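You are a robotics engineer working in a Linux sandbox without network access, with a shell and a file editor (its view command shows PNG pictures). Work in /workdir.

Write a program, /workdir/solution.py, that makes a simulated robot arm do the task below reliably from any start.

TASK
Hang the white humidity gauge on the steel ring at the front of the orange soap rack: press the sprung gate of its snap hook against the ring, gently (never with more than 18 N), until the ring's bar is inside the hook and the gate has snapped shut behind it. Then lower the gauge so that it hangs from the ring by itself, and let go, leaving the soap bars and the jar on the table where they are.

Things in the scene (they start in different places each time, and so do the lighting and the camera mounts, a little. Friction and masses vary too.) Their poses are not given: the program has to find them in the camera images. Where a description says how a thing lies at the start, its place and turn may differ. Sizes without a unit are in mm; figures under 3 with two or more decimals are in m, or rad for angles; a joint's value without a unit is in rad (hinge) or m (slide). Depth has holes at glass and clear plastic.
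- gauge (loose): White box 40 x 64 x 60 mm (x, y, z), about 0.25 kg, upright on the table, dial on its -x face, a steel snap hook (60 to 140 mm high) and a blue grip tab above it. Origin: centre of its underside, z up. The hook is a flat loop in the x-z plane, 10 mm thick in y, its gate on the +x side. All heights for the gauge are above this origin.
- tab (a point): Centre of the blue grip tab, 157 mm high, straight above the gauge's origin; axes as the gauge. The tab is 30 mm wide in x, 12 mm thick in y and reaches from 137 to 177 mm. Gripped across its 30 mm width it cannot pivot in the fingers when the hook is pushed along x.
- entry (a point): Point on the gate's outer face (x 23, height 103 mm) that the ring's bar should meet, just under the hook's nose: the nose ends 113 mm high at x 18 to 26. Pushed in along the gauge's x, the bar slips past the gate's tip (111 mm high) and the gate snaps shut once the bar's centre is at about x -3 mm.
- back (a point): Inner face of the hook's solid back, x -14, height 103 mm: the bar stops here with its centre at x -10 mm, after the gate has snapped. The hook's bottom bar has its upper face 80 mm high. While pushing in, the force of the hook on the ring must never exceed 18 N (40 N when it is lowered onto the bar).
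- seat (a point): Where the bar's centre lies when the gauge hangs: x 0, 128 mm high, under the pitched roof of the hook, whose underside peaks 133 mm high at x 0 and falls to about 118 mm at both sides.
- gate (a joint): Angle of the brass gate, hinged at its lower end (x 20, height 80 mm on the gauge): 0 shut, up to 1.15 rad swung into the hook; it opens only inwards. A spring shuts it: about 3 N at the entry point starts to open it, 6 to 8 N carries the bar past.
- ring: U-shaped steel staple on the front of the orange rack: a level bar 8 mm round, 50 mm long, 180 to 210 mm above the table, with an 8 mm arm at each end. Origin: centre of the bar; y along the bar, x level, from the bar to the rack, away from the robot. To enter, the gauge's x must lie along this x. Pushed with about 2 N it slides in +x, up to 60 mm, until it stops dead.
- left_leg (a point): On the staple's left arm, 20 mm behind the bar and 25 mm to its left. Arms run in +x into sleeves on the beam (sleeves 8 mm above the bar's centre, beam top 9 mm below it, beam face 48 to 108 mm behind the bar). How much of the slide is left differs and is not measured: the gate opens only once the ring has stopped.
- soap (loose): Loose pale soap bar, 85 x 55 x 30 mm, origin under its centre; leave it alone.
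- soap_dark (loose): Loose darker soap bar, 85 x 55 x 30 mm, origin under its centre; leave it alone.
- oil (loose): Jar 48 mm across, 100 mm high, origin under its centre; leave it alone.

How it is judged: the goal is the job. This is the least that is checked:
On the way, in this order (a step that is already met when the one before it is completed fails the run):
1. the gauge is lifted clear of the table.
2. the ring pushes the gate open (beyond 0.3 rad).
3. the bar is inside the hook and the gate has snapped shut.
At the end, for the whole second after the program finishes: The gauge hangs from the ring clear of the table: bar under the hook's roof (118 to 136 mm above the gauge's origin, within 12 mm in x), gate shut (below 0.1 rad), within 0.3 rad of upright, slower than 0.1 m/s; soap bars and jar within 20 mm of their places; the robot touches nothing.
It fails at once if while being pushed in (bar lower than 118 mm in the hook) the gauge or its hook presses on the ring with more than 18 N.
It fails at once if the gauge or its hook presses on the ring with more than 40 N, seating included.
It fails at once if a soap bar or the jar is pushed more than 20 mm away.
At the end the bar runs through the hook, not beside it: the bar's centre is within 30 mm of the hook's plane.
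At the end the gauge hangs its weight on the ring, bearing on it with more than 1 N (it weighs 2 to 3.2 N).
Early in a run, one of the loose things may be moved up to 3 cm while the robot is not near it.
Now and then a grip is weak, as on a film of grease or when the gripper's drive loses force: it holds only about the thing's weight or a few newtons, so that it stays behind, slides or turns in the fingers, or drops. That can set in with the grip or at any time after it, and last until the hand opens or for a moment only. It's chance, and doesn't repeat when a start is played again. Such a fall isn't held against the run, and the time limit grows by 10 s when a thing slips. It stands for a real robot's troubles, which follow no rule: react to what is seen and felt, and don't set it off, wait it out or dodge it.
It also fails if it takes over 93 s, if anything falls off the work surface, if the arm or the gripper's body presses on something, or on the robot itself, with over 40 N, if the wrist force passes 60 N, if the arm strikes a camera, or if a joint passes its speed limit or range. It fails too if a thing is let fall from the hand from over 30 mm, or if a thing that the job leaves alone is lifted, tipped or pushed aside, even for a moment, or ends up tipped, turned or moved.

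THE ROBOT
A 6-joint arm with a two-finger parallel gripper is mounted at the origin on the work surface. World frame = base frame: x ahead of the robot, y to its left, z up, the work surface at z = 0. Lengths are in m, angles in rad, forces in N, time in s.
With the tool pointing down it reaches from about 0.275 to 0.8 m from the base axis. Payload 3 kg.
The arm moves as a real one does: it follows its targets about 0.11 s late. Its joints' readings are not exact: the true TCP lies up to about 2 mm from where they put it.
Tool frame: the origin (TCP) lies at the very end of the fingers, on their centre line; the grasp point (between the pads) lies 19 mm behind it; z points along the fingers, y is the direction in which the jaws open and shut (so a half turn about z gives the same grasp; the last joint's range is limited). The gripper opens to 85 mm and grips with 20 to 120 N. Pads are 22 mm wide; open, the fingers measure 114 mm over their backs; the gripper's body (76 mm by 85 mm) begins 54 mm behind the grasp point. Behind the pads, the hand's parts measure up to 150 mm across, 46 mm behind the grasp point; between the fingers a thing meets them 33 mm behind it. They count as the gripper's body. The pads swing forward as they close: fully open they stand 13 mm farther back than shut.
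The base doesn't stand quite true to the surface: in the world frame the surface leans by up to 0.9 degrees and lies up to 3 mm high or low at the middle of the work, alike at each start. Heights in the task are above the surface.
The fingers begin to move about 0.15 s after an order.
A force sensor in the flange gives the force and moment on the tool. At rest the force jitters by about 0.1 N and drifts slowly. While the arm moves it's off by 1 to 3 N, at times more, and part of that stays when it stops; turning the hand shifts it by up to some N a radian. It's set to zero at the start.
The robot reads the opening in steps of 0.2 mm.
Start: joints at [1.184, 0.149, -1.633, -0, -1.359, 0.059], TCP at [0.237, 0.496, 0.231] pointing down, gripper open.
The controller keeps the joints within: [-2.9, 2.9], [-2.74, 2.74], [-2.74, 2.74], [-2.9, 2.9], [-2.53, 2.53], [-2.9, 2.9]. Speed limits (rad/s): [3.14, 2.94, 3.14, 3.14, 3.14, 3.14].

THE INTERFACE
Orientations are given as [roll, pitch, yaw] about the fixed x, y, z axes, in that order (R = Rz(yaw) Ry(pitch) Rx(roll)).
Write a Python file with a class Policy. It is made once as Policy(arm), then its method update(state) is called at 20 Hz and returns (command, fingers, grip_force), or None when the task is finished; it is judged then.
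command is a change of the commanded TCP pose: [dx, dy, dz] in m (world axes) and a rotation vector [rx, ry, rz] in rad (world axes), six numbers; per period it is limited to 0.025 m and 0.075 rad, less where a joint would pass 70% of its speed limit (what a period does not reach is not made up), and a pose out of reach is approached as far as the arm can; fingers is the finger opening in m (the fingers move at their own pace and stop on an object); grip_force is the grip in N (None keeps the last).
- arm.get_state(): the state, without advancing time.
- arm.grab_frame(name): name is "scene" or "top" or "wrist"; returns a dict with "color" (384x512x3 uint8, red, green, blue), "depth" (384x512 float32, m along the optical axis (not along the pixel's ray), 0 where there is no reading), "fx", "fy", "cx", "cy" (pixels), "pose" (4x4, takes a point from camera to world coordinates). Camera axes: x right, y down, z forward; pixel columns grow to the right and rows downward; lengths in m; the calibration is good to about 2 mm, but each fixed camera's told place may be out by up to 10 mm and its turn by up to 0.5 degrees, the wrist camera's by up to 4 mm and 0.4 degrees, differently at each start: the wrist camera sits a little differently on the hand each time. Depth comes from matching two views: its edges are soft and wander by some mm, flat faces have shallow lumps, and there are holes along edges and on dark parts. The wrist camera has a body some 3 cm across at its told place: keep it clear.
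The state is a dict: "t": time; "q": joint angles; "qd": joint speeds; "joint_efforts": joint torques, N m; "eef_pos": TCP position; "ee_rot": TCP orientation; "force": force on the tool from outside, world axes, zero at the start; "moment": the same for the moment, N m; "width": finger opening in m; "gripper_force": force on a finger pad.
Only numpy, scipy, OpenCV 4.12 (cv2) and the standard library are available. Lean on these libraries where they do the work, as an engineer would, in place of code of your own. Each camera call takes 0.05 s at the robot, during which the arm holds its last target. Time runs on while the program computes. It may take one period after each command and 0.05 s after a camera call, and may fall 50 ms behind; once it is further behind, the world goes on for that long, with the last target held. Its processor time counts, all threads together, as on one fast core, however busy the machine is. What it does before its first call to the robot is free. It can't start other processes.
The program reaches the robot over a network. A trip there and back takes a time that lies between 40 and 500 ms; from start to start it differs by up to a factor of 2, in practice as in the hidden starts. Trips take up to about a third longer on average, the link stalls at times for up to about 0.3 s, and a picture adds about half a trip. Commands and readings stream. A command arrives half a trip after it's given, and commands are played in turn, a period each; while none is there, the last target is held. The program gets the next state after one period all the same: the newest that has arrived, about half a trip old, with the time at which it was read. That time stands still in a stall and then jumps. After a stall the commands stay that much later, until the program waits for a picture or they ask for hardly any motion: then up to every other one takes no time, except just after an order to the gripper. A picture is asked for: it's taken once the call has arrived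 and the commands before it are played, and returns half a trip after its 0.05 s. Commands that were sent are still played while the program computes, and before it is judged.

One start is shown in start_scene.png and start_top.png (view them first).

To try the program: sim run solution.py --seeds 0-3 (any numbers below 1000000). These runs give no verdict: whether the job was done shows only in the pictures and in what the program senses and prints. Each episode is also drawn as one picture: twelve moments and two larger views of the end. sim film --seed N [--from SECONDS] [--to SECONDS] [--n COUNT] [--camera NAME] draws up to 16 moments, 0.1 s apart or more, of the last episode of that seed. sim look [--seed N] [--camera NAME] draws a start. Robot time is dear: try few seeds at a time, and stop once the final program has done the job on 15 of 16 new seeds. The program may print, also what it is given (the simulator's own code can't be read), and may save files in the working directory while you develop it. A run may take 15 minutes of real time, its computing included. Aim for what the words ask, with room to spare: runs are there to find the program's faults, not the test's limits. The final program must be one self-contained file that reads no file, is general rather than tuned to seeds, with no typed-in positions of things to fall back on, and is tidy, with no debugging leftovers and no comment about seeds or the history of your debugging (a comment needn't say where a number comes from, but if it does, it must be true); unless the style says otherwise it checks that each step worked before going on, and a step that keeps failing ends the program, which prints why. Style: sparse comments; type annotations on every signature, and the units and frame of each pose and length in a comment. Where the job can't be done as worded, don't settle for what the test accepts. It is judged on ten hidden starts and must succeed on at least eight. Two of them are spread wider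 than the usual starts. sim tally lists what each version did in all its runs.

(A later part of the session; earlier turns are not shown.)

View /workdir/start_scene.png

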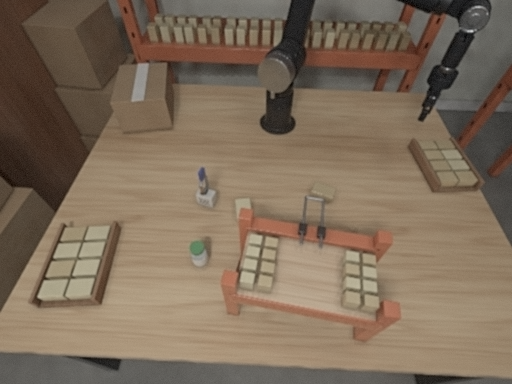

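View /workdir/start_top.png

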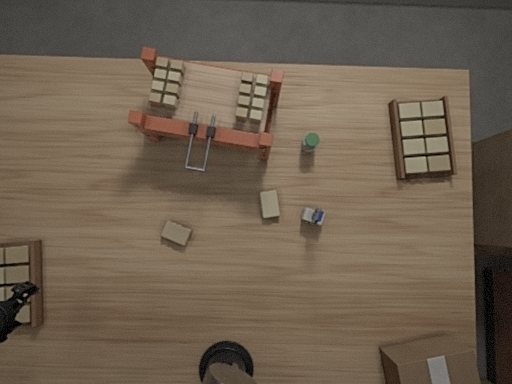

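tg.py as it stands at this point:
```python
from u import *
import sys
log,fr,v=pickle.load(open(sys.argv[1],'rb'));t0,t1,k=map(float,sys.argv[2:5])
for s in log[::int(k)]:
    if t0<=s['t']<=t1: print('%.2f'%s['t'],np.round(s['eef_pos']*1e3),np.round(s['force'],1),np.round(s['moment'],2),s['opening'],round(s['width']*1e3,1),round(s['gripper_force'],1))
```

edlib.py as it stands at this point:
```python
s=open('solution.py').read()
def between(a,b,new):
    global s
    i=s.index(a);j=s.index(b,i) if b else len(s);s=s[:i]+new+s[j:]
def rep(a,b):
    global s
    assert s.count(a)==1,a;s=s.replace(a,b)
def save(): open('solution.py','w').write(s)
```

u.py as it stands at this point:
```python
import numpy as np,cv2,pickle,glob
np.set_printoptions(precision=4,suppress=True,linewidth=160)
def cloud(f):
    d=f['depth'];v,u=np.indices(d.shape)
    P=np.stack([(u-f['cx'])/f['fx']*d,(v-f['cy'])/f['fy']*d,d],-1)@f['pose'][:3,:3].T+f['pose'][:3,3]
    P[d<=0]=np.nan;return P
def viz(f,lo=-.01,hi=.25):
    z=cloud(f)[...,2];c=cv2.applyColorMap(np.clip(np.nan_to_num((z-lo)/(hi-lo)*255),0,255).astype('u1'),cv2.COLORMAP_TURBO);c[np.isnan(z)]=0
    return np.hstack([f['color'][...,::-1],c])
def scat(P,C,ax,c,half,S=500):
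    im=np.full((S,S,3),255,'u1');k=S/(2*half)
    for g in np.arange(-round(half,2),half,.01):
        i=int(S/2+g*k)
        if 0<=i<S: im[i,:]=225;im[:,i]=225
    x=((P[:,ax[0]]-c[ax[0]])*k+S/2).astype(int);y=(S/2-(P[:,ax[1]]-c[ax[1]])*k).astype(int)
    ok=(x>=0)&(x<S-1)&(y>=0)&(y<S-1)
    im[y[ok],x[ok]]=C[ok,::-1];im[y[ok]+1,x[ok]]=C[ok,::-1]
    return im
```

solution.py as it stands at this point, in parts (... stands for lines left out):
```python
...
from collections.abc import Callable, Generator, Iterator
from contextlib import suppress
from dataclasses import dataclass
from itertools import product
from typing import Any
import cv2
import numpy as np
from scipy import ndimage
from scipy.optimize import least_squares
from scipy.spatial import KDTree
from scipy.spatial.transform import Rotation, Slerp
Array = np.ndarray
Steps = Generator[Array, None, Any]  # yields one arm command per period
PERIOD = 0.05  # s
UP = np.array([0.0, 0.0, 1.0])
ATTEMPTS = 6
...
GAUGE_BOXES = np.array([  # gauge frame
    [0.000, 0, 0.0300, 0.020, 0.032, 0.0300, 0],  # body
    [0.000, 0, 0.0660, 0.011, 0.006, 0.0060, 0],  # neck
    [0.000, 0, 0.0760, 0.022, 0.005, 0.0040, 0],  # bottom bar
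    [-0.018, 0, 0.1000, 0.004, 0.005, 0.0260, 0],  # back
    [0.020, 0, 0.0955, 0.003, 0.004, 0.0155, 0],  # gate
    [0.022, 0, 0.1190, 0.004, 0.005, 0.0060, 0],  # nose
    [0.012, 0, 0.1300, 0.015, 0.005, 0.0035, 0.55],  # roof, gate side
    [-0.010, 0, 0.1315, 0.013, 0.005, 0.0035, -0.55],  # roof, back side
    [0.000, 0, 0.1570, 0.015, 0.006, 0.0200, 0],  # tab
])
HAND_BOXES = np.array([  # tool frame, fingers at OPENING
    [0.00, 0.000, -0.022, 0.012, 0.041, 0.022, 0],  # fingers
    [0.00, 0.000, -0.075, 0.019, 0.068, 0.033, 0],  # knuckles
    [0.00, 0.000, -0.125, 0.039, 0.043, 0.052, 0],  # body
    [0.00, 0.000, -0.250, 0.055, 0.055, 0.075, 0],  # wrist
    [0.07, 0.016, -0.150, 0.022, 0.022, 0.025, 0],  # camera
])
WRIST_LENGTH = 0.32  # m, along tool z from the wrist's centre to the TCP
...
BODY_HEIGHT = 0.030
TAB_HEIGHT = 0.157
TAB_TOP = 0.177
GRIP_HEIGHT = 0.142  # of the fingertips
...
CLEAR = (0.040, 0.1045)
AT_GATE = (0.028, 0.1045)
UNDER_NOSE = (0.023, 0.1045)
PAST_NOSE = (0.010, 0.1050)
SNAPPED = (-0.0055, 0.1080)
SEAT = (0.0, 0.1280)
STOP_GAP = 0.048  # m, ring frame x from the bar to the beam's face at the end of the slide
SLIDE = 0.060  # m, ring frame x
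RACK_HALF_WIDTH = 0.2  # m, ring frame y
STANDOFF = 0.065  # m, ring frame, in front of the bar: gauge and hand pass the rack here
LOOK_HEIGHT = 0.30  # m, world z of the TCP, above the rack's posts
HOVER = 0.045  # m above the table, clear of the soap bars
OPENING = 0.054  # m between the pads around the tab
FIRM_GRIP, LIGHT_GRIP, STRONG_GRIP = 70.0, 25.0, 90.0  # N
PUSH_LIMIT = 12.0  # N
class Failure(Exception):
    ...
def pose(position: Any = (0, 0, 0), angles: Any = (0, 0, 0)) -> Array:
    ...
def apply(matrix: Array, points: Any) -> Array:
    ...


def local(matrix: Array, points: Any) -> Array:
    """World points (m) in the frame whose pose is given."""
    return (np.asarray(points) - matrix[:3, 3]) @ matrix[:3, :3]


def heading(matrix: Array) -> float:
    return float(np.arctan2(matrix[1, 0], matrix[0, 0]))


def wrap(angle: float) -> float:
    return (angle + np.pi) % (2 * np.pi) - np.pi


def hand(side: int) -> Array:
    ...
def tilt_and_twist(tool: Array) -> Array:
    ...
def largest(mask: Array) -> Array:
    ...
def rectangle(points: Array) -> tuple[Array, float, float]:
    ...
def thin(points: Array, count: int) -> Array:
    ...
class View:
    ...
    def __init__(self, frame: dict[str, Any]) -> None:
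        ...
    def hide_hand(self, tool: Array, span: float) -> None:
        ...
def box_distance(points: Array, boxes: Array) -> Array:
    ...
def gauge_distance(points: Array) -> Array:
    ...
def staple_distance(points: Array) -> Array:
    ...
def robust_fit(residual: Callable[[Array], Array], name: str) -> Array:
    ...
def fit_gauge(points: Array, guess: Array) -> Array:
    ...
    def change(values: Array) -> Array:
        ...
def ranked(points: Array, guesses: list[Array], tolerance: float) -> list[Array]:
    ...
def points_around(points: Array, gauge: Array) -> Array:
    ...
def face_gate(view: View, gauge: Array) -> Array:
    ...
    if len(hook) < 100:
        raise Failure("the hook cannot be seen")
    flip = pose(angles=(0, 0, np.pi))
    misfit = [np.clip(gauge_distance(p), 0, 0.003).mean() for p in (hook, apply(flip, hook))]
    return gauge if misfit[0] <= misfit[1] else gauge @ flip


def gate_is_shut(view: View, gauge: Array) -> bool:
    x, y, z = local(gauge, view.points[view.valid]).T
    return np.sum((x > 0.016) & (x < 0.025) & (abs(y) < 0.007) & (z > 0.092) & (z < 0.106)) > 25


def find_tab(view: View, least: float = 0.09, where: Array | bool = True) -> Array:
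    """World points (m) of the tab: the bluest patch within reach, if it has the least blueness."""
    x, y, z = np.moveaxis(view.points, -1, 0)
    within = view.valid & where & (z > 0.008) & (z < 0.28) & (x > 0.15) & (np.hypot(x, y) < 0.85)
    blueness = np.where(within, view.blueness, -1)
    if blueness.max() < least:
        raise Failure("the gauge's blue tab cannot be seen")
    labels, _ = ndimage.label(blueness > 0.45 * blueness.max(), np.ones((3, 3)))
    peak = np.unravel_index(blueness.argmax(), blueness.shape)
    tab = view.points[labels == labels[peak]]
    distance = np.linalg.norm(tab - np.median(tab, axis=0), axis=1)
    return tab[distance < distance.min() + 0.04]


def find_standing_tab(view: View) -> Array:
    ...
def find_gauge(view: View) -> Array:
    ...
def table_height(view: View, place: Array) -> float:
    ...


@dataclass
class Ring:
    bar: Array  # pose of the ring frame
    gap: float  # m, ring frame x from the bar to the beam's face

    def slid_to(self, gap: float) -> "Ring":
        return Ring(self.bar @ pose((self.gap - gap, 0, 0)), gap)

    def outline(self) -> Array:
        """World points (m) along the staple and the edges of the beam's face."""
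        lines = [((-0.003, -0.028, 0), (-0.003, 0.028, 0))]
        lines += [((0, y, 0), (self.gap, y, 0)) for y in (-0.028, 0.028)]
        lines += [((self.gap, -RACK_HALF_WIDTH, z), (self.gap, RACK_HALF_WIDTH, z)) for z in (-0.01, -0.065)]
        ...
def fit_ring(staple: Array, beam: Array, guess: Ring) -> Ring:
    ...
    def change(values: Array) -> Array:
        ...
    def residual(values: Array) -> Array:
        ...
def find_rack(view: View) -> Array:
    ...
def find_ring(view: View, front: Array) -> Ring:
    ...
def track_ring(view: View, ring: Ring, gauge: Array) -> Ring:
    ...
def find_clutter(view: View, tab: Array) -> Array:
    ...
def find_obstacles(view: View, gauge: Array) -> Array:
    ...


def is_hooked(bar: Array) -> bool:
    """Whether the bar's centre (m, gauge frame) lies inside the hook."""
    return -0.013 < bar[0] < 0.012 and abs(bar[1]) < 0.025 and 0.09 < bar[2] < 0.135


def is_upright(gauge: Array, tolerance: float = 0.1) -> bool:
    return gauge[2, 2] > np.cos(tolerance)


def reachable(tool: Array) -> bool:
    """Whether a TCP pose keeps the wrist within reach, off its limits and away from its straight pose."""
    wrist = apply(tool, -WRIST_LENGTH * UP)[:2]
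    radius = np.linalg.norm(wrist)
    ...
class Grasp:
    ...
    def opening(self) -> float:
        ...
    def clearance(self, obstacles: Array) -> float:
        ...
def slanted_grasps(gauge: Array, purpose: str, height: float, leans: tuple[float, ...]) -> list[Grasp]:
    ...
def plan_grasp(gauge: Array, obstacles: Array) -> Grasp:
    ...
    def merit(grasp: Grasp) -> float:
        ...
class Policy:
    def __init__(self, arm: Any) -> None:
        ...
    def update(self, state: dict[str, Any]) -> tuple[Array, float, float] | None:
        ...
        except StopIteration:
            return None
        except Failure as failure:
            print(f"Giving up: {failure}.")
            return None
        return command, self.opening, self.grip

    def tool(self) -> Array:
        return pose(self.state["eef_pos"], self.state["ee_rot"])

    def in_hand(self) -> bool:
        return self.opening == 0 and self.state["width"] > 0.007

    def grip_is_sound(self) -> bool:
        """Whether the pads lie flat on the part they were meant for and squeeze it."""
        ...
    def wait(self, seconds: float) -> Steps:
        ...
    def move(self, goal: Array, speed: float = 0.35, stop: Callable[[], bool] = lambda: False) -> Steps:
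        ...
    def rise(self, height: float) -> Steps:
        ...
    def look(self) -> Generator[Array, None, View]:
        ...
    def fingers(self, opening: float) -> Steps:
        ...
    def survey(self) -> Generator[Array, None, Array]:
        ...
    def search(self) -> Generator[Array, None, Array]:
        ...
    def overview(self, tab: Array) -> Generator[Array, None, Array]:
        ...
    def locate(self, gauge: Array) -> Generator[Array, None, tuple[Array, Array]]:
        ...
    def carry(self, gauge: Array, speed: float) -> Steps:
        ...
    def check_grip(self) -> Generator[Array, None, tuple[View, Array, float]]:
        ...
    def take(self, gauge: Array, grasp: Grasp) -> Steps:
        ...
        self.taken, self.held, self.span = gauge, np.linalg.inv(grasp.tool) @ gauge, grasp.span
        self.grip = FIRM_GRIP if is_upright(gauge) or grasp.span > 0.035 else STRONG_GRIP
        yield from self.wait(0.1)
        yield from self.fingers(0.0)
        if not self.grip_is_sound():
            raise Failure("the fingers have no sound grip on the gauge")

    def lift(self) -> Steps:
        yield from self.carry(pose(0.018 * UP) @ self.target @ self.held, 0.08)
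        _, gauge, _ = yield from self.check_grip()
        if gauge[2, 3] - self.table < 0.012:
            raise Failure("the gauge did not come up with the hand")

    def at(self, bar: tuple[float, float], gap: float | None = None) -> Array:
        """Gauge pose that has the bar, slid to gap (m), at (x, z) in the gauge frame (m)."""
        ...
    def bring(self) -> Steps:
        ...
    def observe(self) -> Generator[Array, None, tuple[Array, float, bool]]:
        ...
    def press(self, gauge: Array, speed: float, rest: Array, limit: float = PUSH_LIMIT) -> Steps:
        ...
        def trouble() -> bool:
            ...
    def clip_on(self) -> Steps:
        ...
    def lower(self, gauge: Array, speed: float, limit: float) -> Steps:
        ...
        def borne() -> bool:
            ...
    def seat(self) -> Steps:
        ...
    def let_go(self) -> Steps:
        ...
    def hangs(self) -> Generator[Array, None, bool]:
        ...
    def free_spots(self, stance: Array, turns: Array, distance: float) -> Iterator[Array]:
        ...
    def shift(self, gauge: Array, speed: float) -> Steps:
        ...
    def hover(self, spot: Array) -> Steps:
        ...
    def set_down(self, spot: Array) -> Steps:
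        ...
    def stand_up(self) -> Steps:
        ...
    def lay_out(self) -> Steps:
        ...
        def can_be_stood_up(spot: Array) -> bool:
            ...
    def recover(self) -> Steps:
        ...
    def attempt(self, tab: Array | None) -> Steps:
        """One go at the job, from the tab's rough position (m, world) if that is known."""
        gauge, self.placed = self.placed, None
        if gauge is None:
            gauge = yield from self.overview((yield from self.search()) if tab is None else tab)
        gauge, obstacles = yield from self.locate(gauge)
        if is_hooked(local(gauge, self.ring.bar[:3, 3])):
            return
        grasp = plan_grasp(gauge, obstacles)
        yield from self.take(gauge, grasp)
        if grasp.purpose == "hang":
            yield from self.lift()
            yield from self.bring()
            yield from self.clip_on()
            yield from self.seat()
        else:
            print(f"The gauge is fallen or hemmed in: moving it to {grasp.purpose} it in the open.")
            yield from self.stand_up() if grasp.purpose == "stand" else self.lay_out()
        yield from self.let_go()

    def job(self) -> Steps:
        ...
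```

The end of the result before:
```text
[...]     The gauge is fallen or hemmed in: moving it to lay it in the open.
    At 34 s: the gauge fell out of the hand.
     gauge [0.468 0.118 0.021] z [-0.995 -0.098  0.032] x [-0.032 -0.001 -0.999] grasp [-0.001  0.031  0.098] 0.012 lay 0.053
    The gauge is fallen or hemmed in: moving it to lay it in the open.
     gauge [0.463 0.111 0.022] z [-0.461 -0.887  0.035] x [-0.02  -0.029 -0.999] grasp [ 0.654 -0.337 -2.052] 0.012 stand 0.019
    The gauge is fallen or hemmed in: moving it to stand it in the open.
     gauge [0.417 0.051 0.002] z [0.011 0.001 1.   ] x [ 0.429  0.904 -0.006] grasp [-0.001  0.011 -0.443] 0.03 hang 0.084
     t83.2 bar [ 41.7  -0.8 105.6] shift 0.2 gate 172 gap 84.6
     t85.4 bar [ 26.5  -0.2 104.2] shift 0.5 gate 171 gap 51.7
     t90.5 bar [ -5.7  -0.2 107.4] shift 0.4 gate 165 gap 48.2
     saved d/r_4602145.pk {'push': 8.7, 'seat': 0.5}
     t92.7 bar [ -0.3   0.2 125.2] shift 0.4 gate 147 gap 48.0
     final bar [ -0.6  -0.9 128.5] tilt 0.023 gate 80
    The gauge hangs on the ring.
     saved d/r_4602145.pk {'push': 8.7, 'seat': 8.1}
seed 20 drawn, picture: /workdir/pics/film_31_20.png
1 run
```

```bash
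cd /workdir; python3 tg.py d/r_4602145.pk 32 35 2; cat > fault3.py <<'E'

class Policy(Policy):
    k=0
    def press(s,g,v,rest,*a):
        s.k+=1
        if s.k==4:
            yield from s.observe()
            yield from super().press(s.at((.002,.1055),STOP_GAP),v,rest,*a);yield from s.observe()
        yield from super().press(g,v,rest,*a)
E
cat solution.py devtail.py fault3.py > dev1.py; sim run dev1.py --seeds 21
```

```text
32.06 [314. 102.  70.] [ 3.9 -0.1 -0.2] [-0.02 -0.06  0.09] 0.054 53.9 0.0
32.16 [314. 103.  66.] [ 3.6 -1.3  0.6] [-0.02 -0.04  0.08] 0.054 53.9 0.0
32.25 [314. 103.  63.] [ 4.  -0.6  0.9] [-0.01 -0.05  0.09] 0.054 53.9 0.0
32.36 [314. 103.  56.] [ 4.  -0.4  0.5] [-0.   -0.06  0.08] 0.054 53.9 0.0
32.46 [313. 103.  47.] [ 3.5 -0.5  0.1] [-0.02 -0.06  0.09] 0.054 53.9 0.0
32.56 [313. 103.  38.] [ 4.4 -0.4  0.1] [-0.   -0.06  0.08] 0.054 53.9 0.0
32.66 [312. 103.  30.] [3.5 0.  0.3] [ 0.   -0.06  0.1 ] 0.0 53.9 0.0
32.76 [312. 102.  23.] [ 3.7 -0.1  0.2] [-0.02 -0.05  0.09] 0.0 53.9 0.0
32.86 [312. 102.  20.] [ 3.5 -0.8  0.1] [-0.   -0.05  0.08] 0.0 53.9 0.0
32.95 [312. 102.  20.] [ 3.6 -1.1  0.1] [-0.01 -0.05  0.09] 0.0 53.9 0.0
33.06 [312. 102.  20.] [ 3.2 -0.9 -0.3] [ 0.   -0.07  0.07] 0.0 51.5 0.0
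33.16 [312. 102.  20.] [ 3.3 -0.8 -0.1] [-0.01 -0.05  0.06] 0.0 37.0 0.0
33.26 [312. 102.  20.] [ 3.3 -0.5 -0. ] [ 0.01 -0.06  0.09] 0.0 21.9 0.0
33.36 [312. 102.  20.] [2.7 4.1 2.4] [ 0.72 -0.07  0.45] 0.0 9.9 91.6
33.46 [312. 102.  20.] [ 3.1 -1.4  2.5] [-0.12 -0.12  0.03] 0.0 9.9 91.5
33.56 [312. 102.  20.] [ 4.4 -1.2  0.7] [-0.01 -0.15  0.08] 0.0 11.2 41.3
33.66 [312. 102.  20.] [ 4.2 -1.3  0.8] [-0.02 -0.14  0.07] 0.0 11.7 9.8
33.76 [312. 102.  20.] [ 4.1 -1.4  0.8] [-0.01 -0.15  0.08] 0.0 11.7 9.3
33.86 [312. 102.  20.] [ 4.2 -1.2  0.6] [-0.01 -0.14  0.08] 0.0 11.7 9.3
33.96 [312. 102.  21.] [ 4.1 -1.5 -1.3] [-0.01 -0.12  0.1 ] 0.0 11.7 8.9
34.06 [309. 101.  27.] [ 4.5 -0.5 -1. ] [ 0.08 -0.09  0.14] 0.0 11.7 7.4
34.16 [308. 101.  36.] [ 2.8 -0.6 -0.7] [-0.01 -0.03  0.09] 0.0 11.7 5.7
34.26 [310. 102.  48.] [ 3.8 -0.7  0.3] [-0.01 -0.06  0.08] 0.0 0.7 0.0
34.36 [312. 102.  58.] [ 3.5 -0.5  0.2] [ 0.02 -0.06  0.08] 0.0 0.0 0.0
34.46 [312. 103.  63.] [ 3.9 -0.6 -0.1] [-0.01 -0.06  0.09] 0.0 0.0 0.0
34.94 [312. 102.  65.] [ 4.  -1.2 -0.1] [ 0.   -0.05  0.09] 0.054 0.0 0.0
seed 21: ran (32.98 s)
  peaks (forces smoothed over 0.04 s; joint_speed as a share of its limit): {'wrist_N': 10.88, 'joint_speed': 0.34}
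  printed:
     gauge [ 0.579 -0.179  0.001] z [0.011 0.012 1.   ] x [ 0.855  0.518 -0.016] grasp [-0.012  0.011 -1.026] 0.03 hang 0.067
     t15.9 bar [ 39.9  -0.7 104.8] shift 0.2 gate 166 gap 72.5
     t17.7 bar [ 26.3  -0.1 104.3] shift 0.3 gate 168 gap 52.0
     t21.1 bar [ 10.1  -0.3 105.2] shift 0.5 gate 18 gap 48.1
     t22.7 bar [  3.8   0.2 105. ] shift 1.3 gate 7 gap 47.7
     t24.5 bar [ -7.9  -0.3 107.7] shift 1.3 gate 168 gap 48.6
     t26.7 bar [  0.3  -0.3 124.5] shift 0.2 gate 159 gap 48.7
     final bar [ -0.3  -0.4 128.5] tilt 0.027 gate 72
    The gauge hangs on the ring.
     saved d/r_4593460.pk {'push': 10.3, 'seat': 7.9}
seed 21 drawn, picture: /workdir/pics/film_32_21.png
1 run
```

```bash
cd /workdir; cat > ed.py <<'E'
from edlib import *
rep("(z < 0.106)) > 25","(z < 0.106)) > 40")
rep('''def gate_is_shut(view: View, gauge: Array) -> bool:
''','''def gate_is_shut(view: View, gauge: Array) -> bool:
    """Whether something is seen where the shut gate stands (m, gauge frame)."""
''')
rep('''            yield from self.stand_up() if''','''            yield from self.carry(pose(0.012 * UP) @ gauge, 0.03)
            yield from self.stand_up() if''')
rep('''    def lift(self) -> Steps:
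''','''    def lift(self) -> Steps:
        """Raise the gauge just off the table and see that it came along."""
''')
rep('''def heading(matrix: Array) -> float:
''','''def heading(matrix: Array) -> float:
    """Yaw (rad, world) of a pose's x axis."""
''')
rep('''def is_upright(gauge: Array, tolerance: float = 0.1) -> bool:
''','''def is_upright(gauge: Array, tolerance: float = 0.1) -> bool:
    """Whether the pose's z lies within tolerance (rad) of the world's."""
''')
rep('''    def slid_to(self, gap: float) -> "Ring":
''','''    def slid_to(self, gap: float) -> "Ring":
        """The same ring at another gap (m) along its slide."""
''')
rep('''    def tool(self) -> Array:
''','''    def tool(self) -> Array:
        """The TCP's pose as last read."""
''')
rep("if it has the least blueness.","if its blueness reaches least.")
save()
E
python3 ed.py; awk 'length>120' solution.py; sim run solution.py --seeds 100-107
```

```text
        loose = self.clutter[((x < self.ring.gap - 0.03) | (abs(y) > RACK_HALF_WIDTH + 0.04)) & (self.clutter[:, 2] < 0.115)]
seed 100: ran (34.17 s)
  peaks (forces smoothed over 0.04 s; joint_speed as a share of its limit): {'wrist_N': 11.49, 'joint_speed': 0.27}
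  printed:
    The gauge hangs on the ring.
seed 101: ran (33.13 s)
  peaks (forces smoothed over 0.04 s; joint_speed as a share of its limit): {'wrist_N': 14.03, 'joint_speed': 0.33}
  printed:
    The gauge hangs on the ring.
seed 102: ran (32.82 s)
  peaks (forces smoothed over 0.04 s; joint_speed as a share of its limit): {'wrist_N': 13.13, 'joint_speed': 0.33}
  printed:
    The gauge hangs on the ring.
seed 103: ran (32.71 s)
  peaks (forces smoothed over 0.04 s; joint_speed as a share of its limit): {'wrist_N': 11.88, 'joint_speed': 0.21}
  printed:
    The gauge hangs on the ring.
seed 104: ran (33.77 s)
  peaks (forces smoothed over 0.04 s; joint_speed as a share of its limit): {'wrist_N': 11.84, 'joint_speed': 0.25}
  printed:
    The gauge hangs on the ring.
seed 105: ran (32.36 s)
  peaks (forces smoothed over 0.04 s; joint_speed as a share of its limit): {'wrist_N': 11.76, 'joint_speed': 0.25}
  printed:
    The gauge hangs on the ring.
seed 106: ran (32.95 s)
  peaks (forces smoothed over 0.04 s; joint_speed as a share of its limit): {'wrist_N': 13.12, 'joint_speed': 0.23}
  printed:
    The gauge hangs on the ring.
seed 107: ran (31.35 s)
  peaks (forces smoothed over 0.04 s; joint_speed as a share of its limit): {'wrist_N': 11.58, 'joint_speed': 0.33}
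  printed:
    The gauge hangs on the ring.
seed 100 drawn, picture: /workdir/pics/film_40_100.png
seed 101 drawn, picture: /workdir/pics/film_40_101.png
seed 102 drawn, picture: /workdir/pics/film_40_102.png
seed 103 drawn, picture: /workdir/pics/film_40_103.png
seed 104 drawn, picture: /workdir/pics/film_40_104.png
seed 105 drawn, picture: /workdir/pics/film_40_105.png
seed 106 drawn, picture: /workdir/pics/film_40_106.png
seed 107 drawn, picture: /workdir/pics/film_40_107.png
8 run
```

```bash
cd /workdir; cat > ed.py <<'E'
from edlib import *
rep('''        loose = self.clutter[((x < self.ring.gap - 0.03) | (abs(y) > RACK_HALF_WIDTH + 0.04)) & (self.clutter[:, 2] < 0.115)]
''','''        off_rack = (x < self.ring.gap - 0.03) | (abs(y) > RACK_HALF_WIDTH + 0.04)
        loose = self.clutter[off_rack & (self.clutter[:, 2] < 0.115)]
''')
save()
E
python3 ed.py; sim run solution.py --seeds 108-115 | grep -v drawn; python3 -c "
import cv2,glob,numpy as np
T=[]
for s in range(100,116):
  i=cv2.imread(sorted(glob.glob('pics/film_*_%d.png'%s))[-1]);a=cv2.resize(i[:225,:300],(267,200));b=cv2.resize(i[450:675,900:],(267,200));c=i[790:990,150:370]
  T.append(np.hstack([a,b,c]))
T+=[T[0]*0]*2
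cv2.imwrite('m.png',np.vstack([np.hstack(T[i:i+3]) for i in range(0,18,3)]))"
```

View /workdir/m.png

```text
seed 108: ran (31.65 s)
  peaks (forces smoothed over 0.04 s; joint_speed as a share of its limit): {'wrist_N': 19.59, 'joint_speed': 0.24}
  printed:
    The gauge hangs on the ring.
seed 109: ran (30.54 s)
  peaks (forces smoothed over 0.04 s; joint_speed as a share of its limit): {'wrist_N': 11.15, 'joint_speed': 0.26}
  printed:
    The gauge hangs on the ring.
seed 110: ran (44.87 s)
  peaks (forces smoothed over 0.04 s; joint_speed as a share of its limit): {'wrist_N': 15.19, 'joint_speed': 0.3}
  printed:
    At 13 s: the grip gave way.
    The gauge hangs on the ring.
seed 111: ran (33.35 s)
  peaks (forces smoothed over 0.04 s; joint_speed as a share of its limit): {'wrist_N': 12.48, 'joint_speed': 0.31}
  printed:
    The gauge hangs on the ring.
seed 112: ran (33.62 s)
  peaks (forces smoothed over 0.04 s; joint_speed as a share of its limit): {'wrist_N': 11.22, 'joint_speed': 0.27}
  printed:
    The gauge hangs on the ring.
seed 113: ran (32.47 s)
  peaks (forces smoothed over 0.04 s; joint_speed as a share of its limit): {'wrist_N': 12.14, 'joint_speed': 0.34}
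  printed:
    The gauge hangs on the ring.
seed 114: ran (34.52 s)
  peaks (forces smoothed over 0.04 s; joint_speed as a share of its limit): {'wrist_N': 13.37, 'joint_speed': 0.29}
  printed:
    The gauge hangs on the ring.
seed 115: ran (33.01 s)
  peaks (forces smoothed over 0.04 s; joint_speed as a share of its limit): {'wrist_N': 16.75, 'joint_speed': 0.32}
  printed:
    The gauge hangs on the ring.
8 run
```

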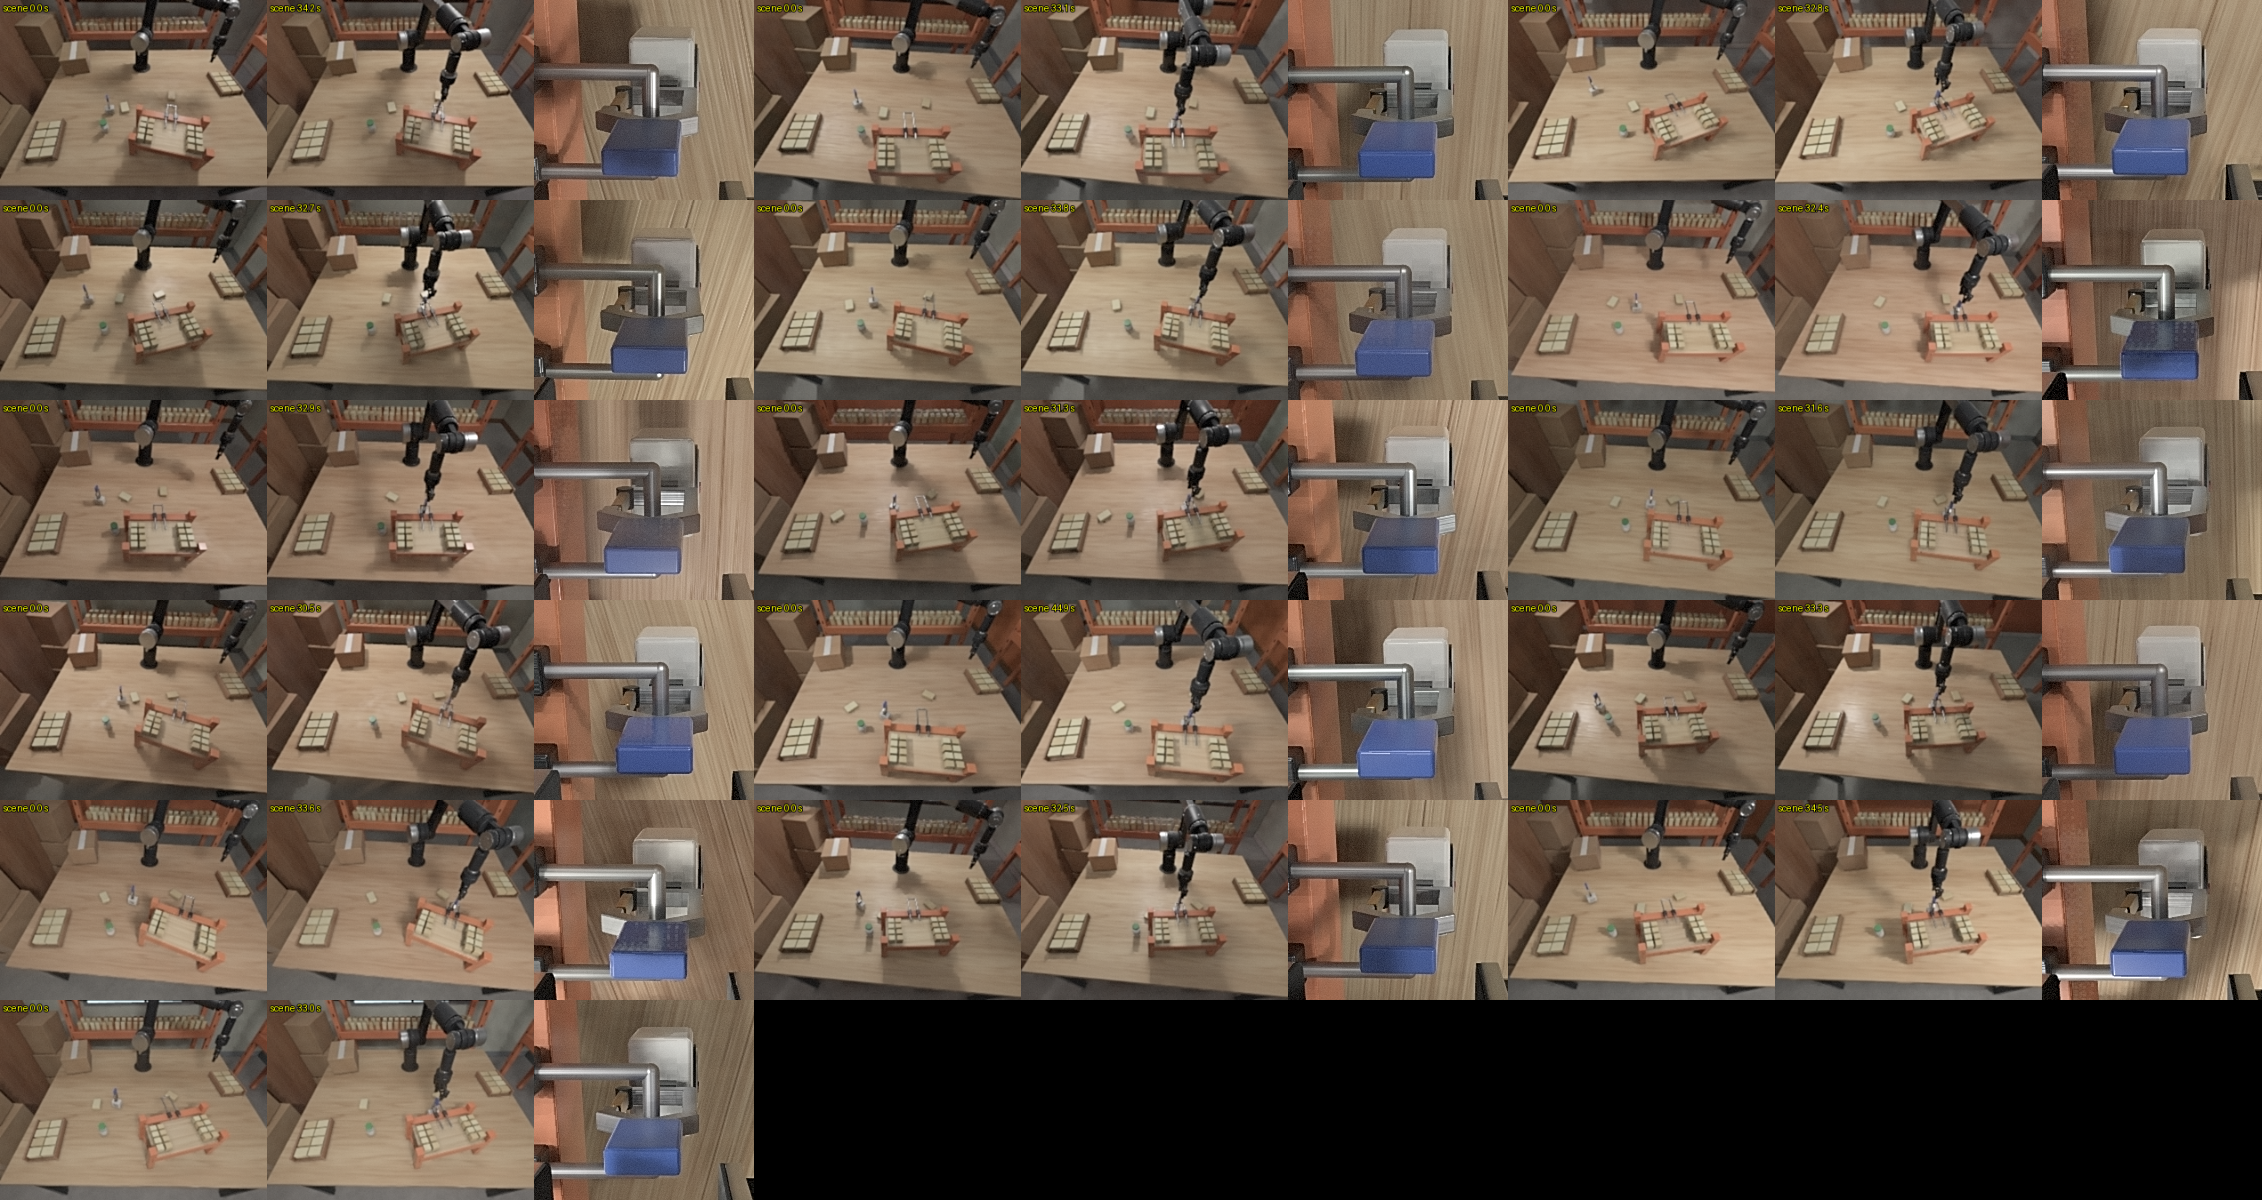

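```bash
cd /workdir; cat solution.py devtail.py > dev.py; sim run dev.py --seeds 108 | tee o.txt; python3 - <<'E'
from u import *
import re
n=re.search(r'd/r_\d+.pk',open('o.txt').read())[0]
log,fr,v=pickle.load(open(n,'rb'))
for s in sorted(log,key=lambda s:-np.linalg.norm(s['force']))[:4]: print(s['t'],s['eef_pos'],s['force'],s['width'])
E
sim tally | tail -15; grep -n -i "seed\|debug\|open(\|pickle" solution.py
```

```text
seed 108: ran (37.87 s)
  peaks (forces smoothed over 0.04 s; joint_speed as a share of its limit): {'wrist_N': 19.49, 'joint_speed': 0.24}
  printed:
     gauge [ 0.48  -0.048 -0.001] z [-0.009  0.011  1.   ] x [ 0.997 -0.082  0.01 ] grasp [-0.011 -0.009 -1.653] 0.03 hang 0.117
    At 10 s: the grip gave way.
     gauge [ 0.482 -0.049 -0.001] z [0.014 0.007 1.   ] x [ 0.997 -0.079 -0.013] grasp [-0.007  0.014 -1.65 ] 0.03 hang 0.111
     t21.6 bar [ 40.2  -1.  104.3] shift 0.0 gate 181 gap 93.6
     t24.0 bar [ 26.9   0.1 104.3] shift 0.1 gate 180 gap 52.2
     t29.4 bar [ -5.4   0.3 107.6] shift 0.2 gate 178 gap 47.6
     t31.5 bar [  0.1   0.6 124.3] shift 0.4 gate 167 gap 47.8
     final bar [ -0.5  -1.  128.4] tilt 0.027 gate 74
    The gauge hangs on the ring.
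     saved d/r_4574238.pk {'push': 8.1, 'seat': 6.0}
seed 108 drawn, picture: /workdir/pics/film_49_108.png
1 run
10.125 [ 0.4793 -0.0459  0.1418] [-0.5787 -0.8169 18.5057] 0.029016
10.075 [ 0.4793 -0.0459  0.1418] [-0.684  -0.9633 18.4462] 0.029016
10.025 [ 0.4793 -0.0458  0.1418] [-0.7747 -0.7852 18.3404] 0.029016
16.8917 [ 0.4847 -0.0476  0.1416] [-0.6169 -3.8276 13.8914] 0.029016
versions 1-6: 23 runs
version 7, dev1.py: 1 runs, on seeds 17; peak wrist force 14 N, highest fall 3 mm, largest shift of a thing to be left alone 0 mm
version 8, dev2.py: 1 runs, on seeds 18; peak wrist force 17 N, highest fall 4 mm, largest shift of a thing to be left alone 15 mm
version 9, dev1.py: 1 runs, on seeds 19; peak wrist force 61 N, highest fall 0 mm, largest shift of a thing to be left alone 0 mm
version 10, dev2.py: 1 runs, on seeds 18; peak wrist force 21 N, highest fall 4 mm, largest shift of a thing to be left alone 16 mm
version 11, dev2.py: 1 runs, on seeds 18; peak wrist force 16 N, highest fall 4 mm, largest shift of a thing to be left alone 16 mm
version 12, dev1.py: 1 runs, on seeds 20; peak wrist force 0 N, highest fall 0 mm, largest shift of a thing to be left alone 0 mm
version 13, dev2.py: 1 runs, on seeds 18; peak wrist force 16 N, highest fall 7 mm, largest shift of a thing to be left alone 18 mm
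version 14, dev1.py: 1 runs, on seeds 20; peak wrist force 20 N, highest fall 0 mm, largest shift of a thing to be left alone 0 mm
version 15, dev1.py: 1 runs, on seeds 21; peak wrist force 11 N, highest fall 0 mm, largest shift of a thing to be left alone 0 mm
version 16, solution.py: 8 runs, on seeds 100-107; peak wrist force 14 N, highest fall 0 mm, largest shift of a thing to be left alone 0 mm
version 17, solution.py as it stands: 8 runs, on seeds 108-115; peak wrist force 20 N, highest fall 0 mm, largest shift of a thing to be left alone 0 mm
version 18, dev.py: 1 runs, on seeds 108; peak wrist force 20 N, highest fall 0 mm, largest shift of a thing to be left alone 0 mm
```

```bash
cd /workdir; python3 - <<'E'
from u import *
from scipy import ndimage as ni
log,fr,v=pickle.load(open('d/r_4494356.pk','rb'))
for f in fr[1:]:
    P=cloud(f);m=(abs(P[...,2]-.031)<.005)&(np.hypot(P[...,0]-.44,P[...,1]-.15)<.1);m=ni.binary_opening(m,iterations=2)
    l,n=ni.label(m)
    for k in range(1,n+1):
        c,wh,a=cv2.minAreaRect(P[l==k][:,:2].astype('f4'))
        if max(wh)>.07 and min(wh)>.044: print(f['name'],round(f['t'],1),np.round(c,4),np.round(wh,3),round(a,1))
E
sim tally | head -3; rm -f dev1.py dev2.py v2.py v3.py
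```

```text
wrist 5.1 [0.4454 0.1489] [0.084 0.055] 25.8
wrist 23.0 [0.4315 0.1385] [0.086 0.063] 25.5
wrist 25.6 [0.4306 0.139 ] [0.086 0.062] 27.1
wrist 27.2 [0.4306 0.1386] [0.085 0.061] 27.5
wrist 29.4 [0.4309 0.1398] [0.084 0.056] 26.1
wrist 30.9 [0.4309 0.1395] [0.085 0.056] 26.6
wrist 44.3 [0.4294 0.1381] [0.082 0.055] 26.1
wrist 58.4 [0.4302 0.1389] [0.086 0.055] 26.9
wrist 61.7 [0.4305 0.139 ] [0.087 0.055] 26.0
wrist 66.0 [0.4307 0.1396] [0.085 0.055] 26.7
wrist 67.3 [0.431  0.1394] [0.085 0.055] 27.1
wrist 72.5 [0.4313 0.1393] [0.086 0.056] 25.8
wrist 74.7 [0.431  0.1393] [0.086 0.056] 26.2
wrist 79.7 [0.4308 0.1394] [0.085 0.055] 25.8
versions 1-6: 23 runs
version 7, dev1.py: 1 runs, on seeds 17; peak wrist force 14 N, highest fall 3 mm, largest shift of a thing to be left alone 0 mm
version 8, dev2.py: 1 runs, on seeds 18; peak wrist force 17 N, highest fall 4 mm, largest shift of a thing to be left alone 15 mm
```

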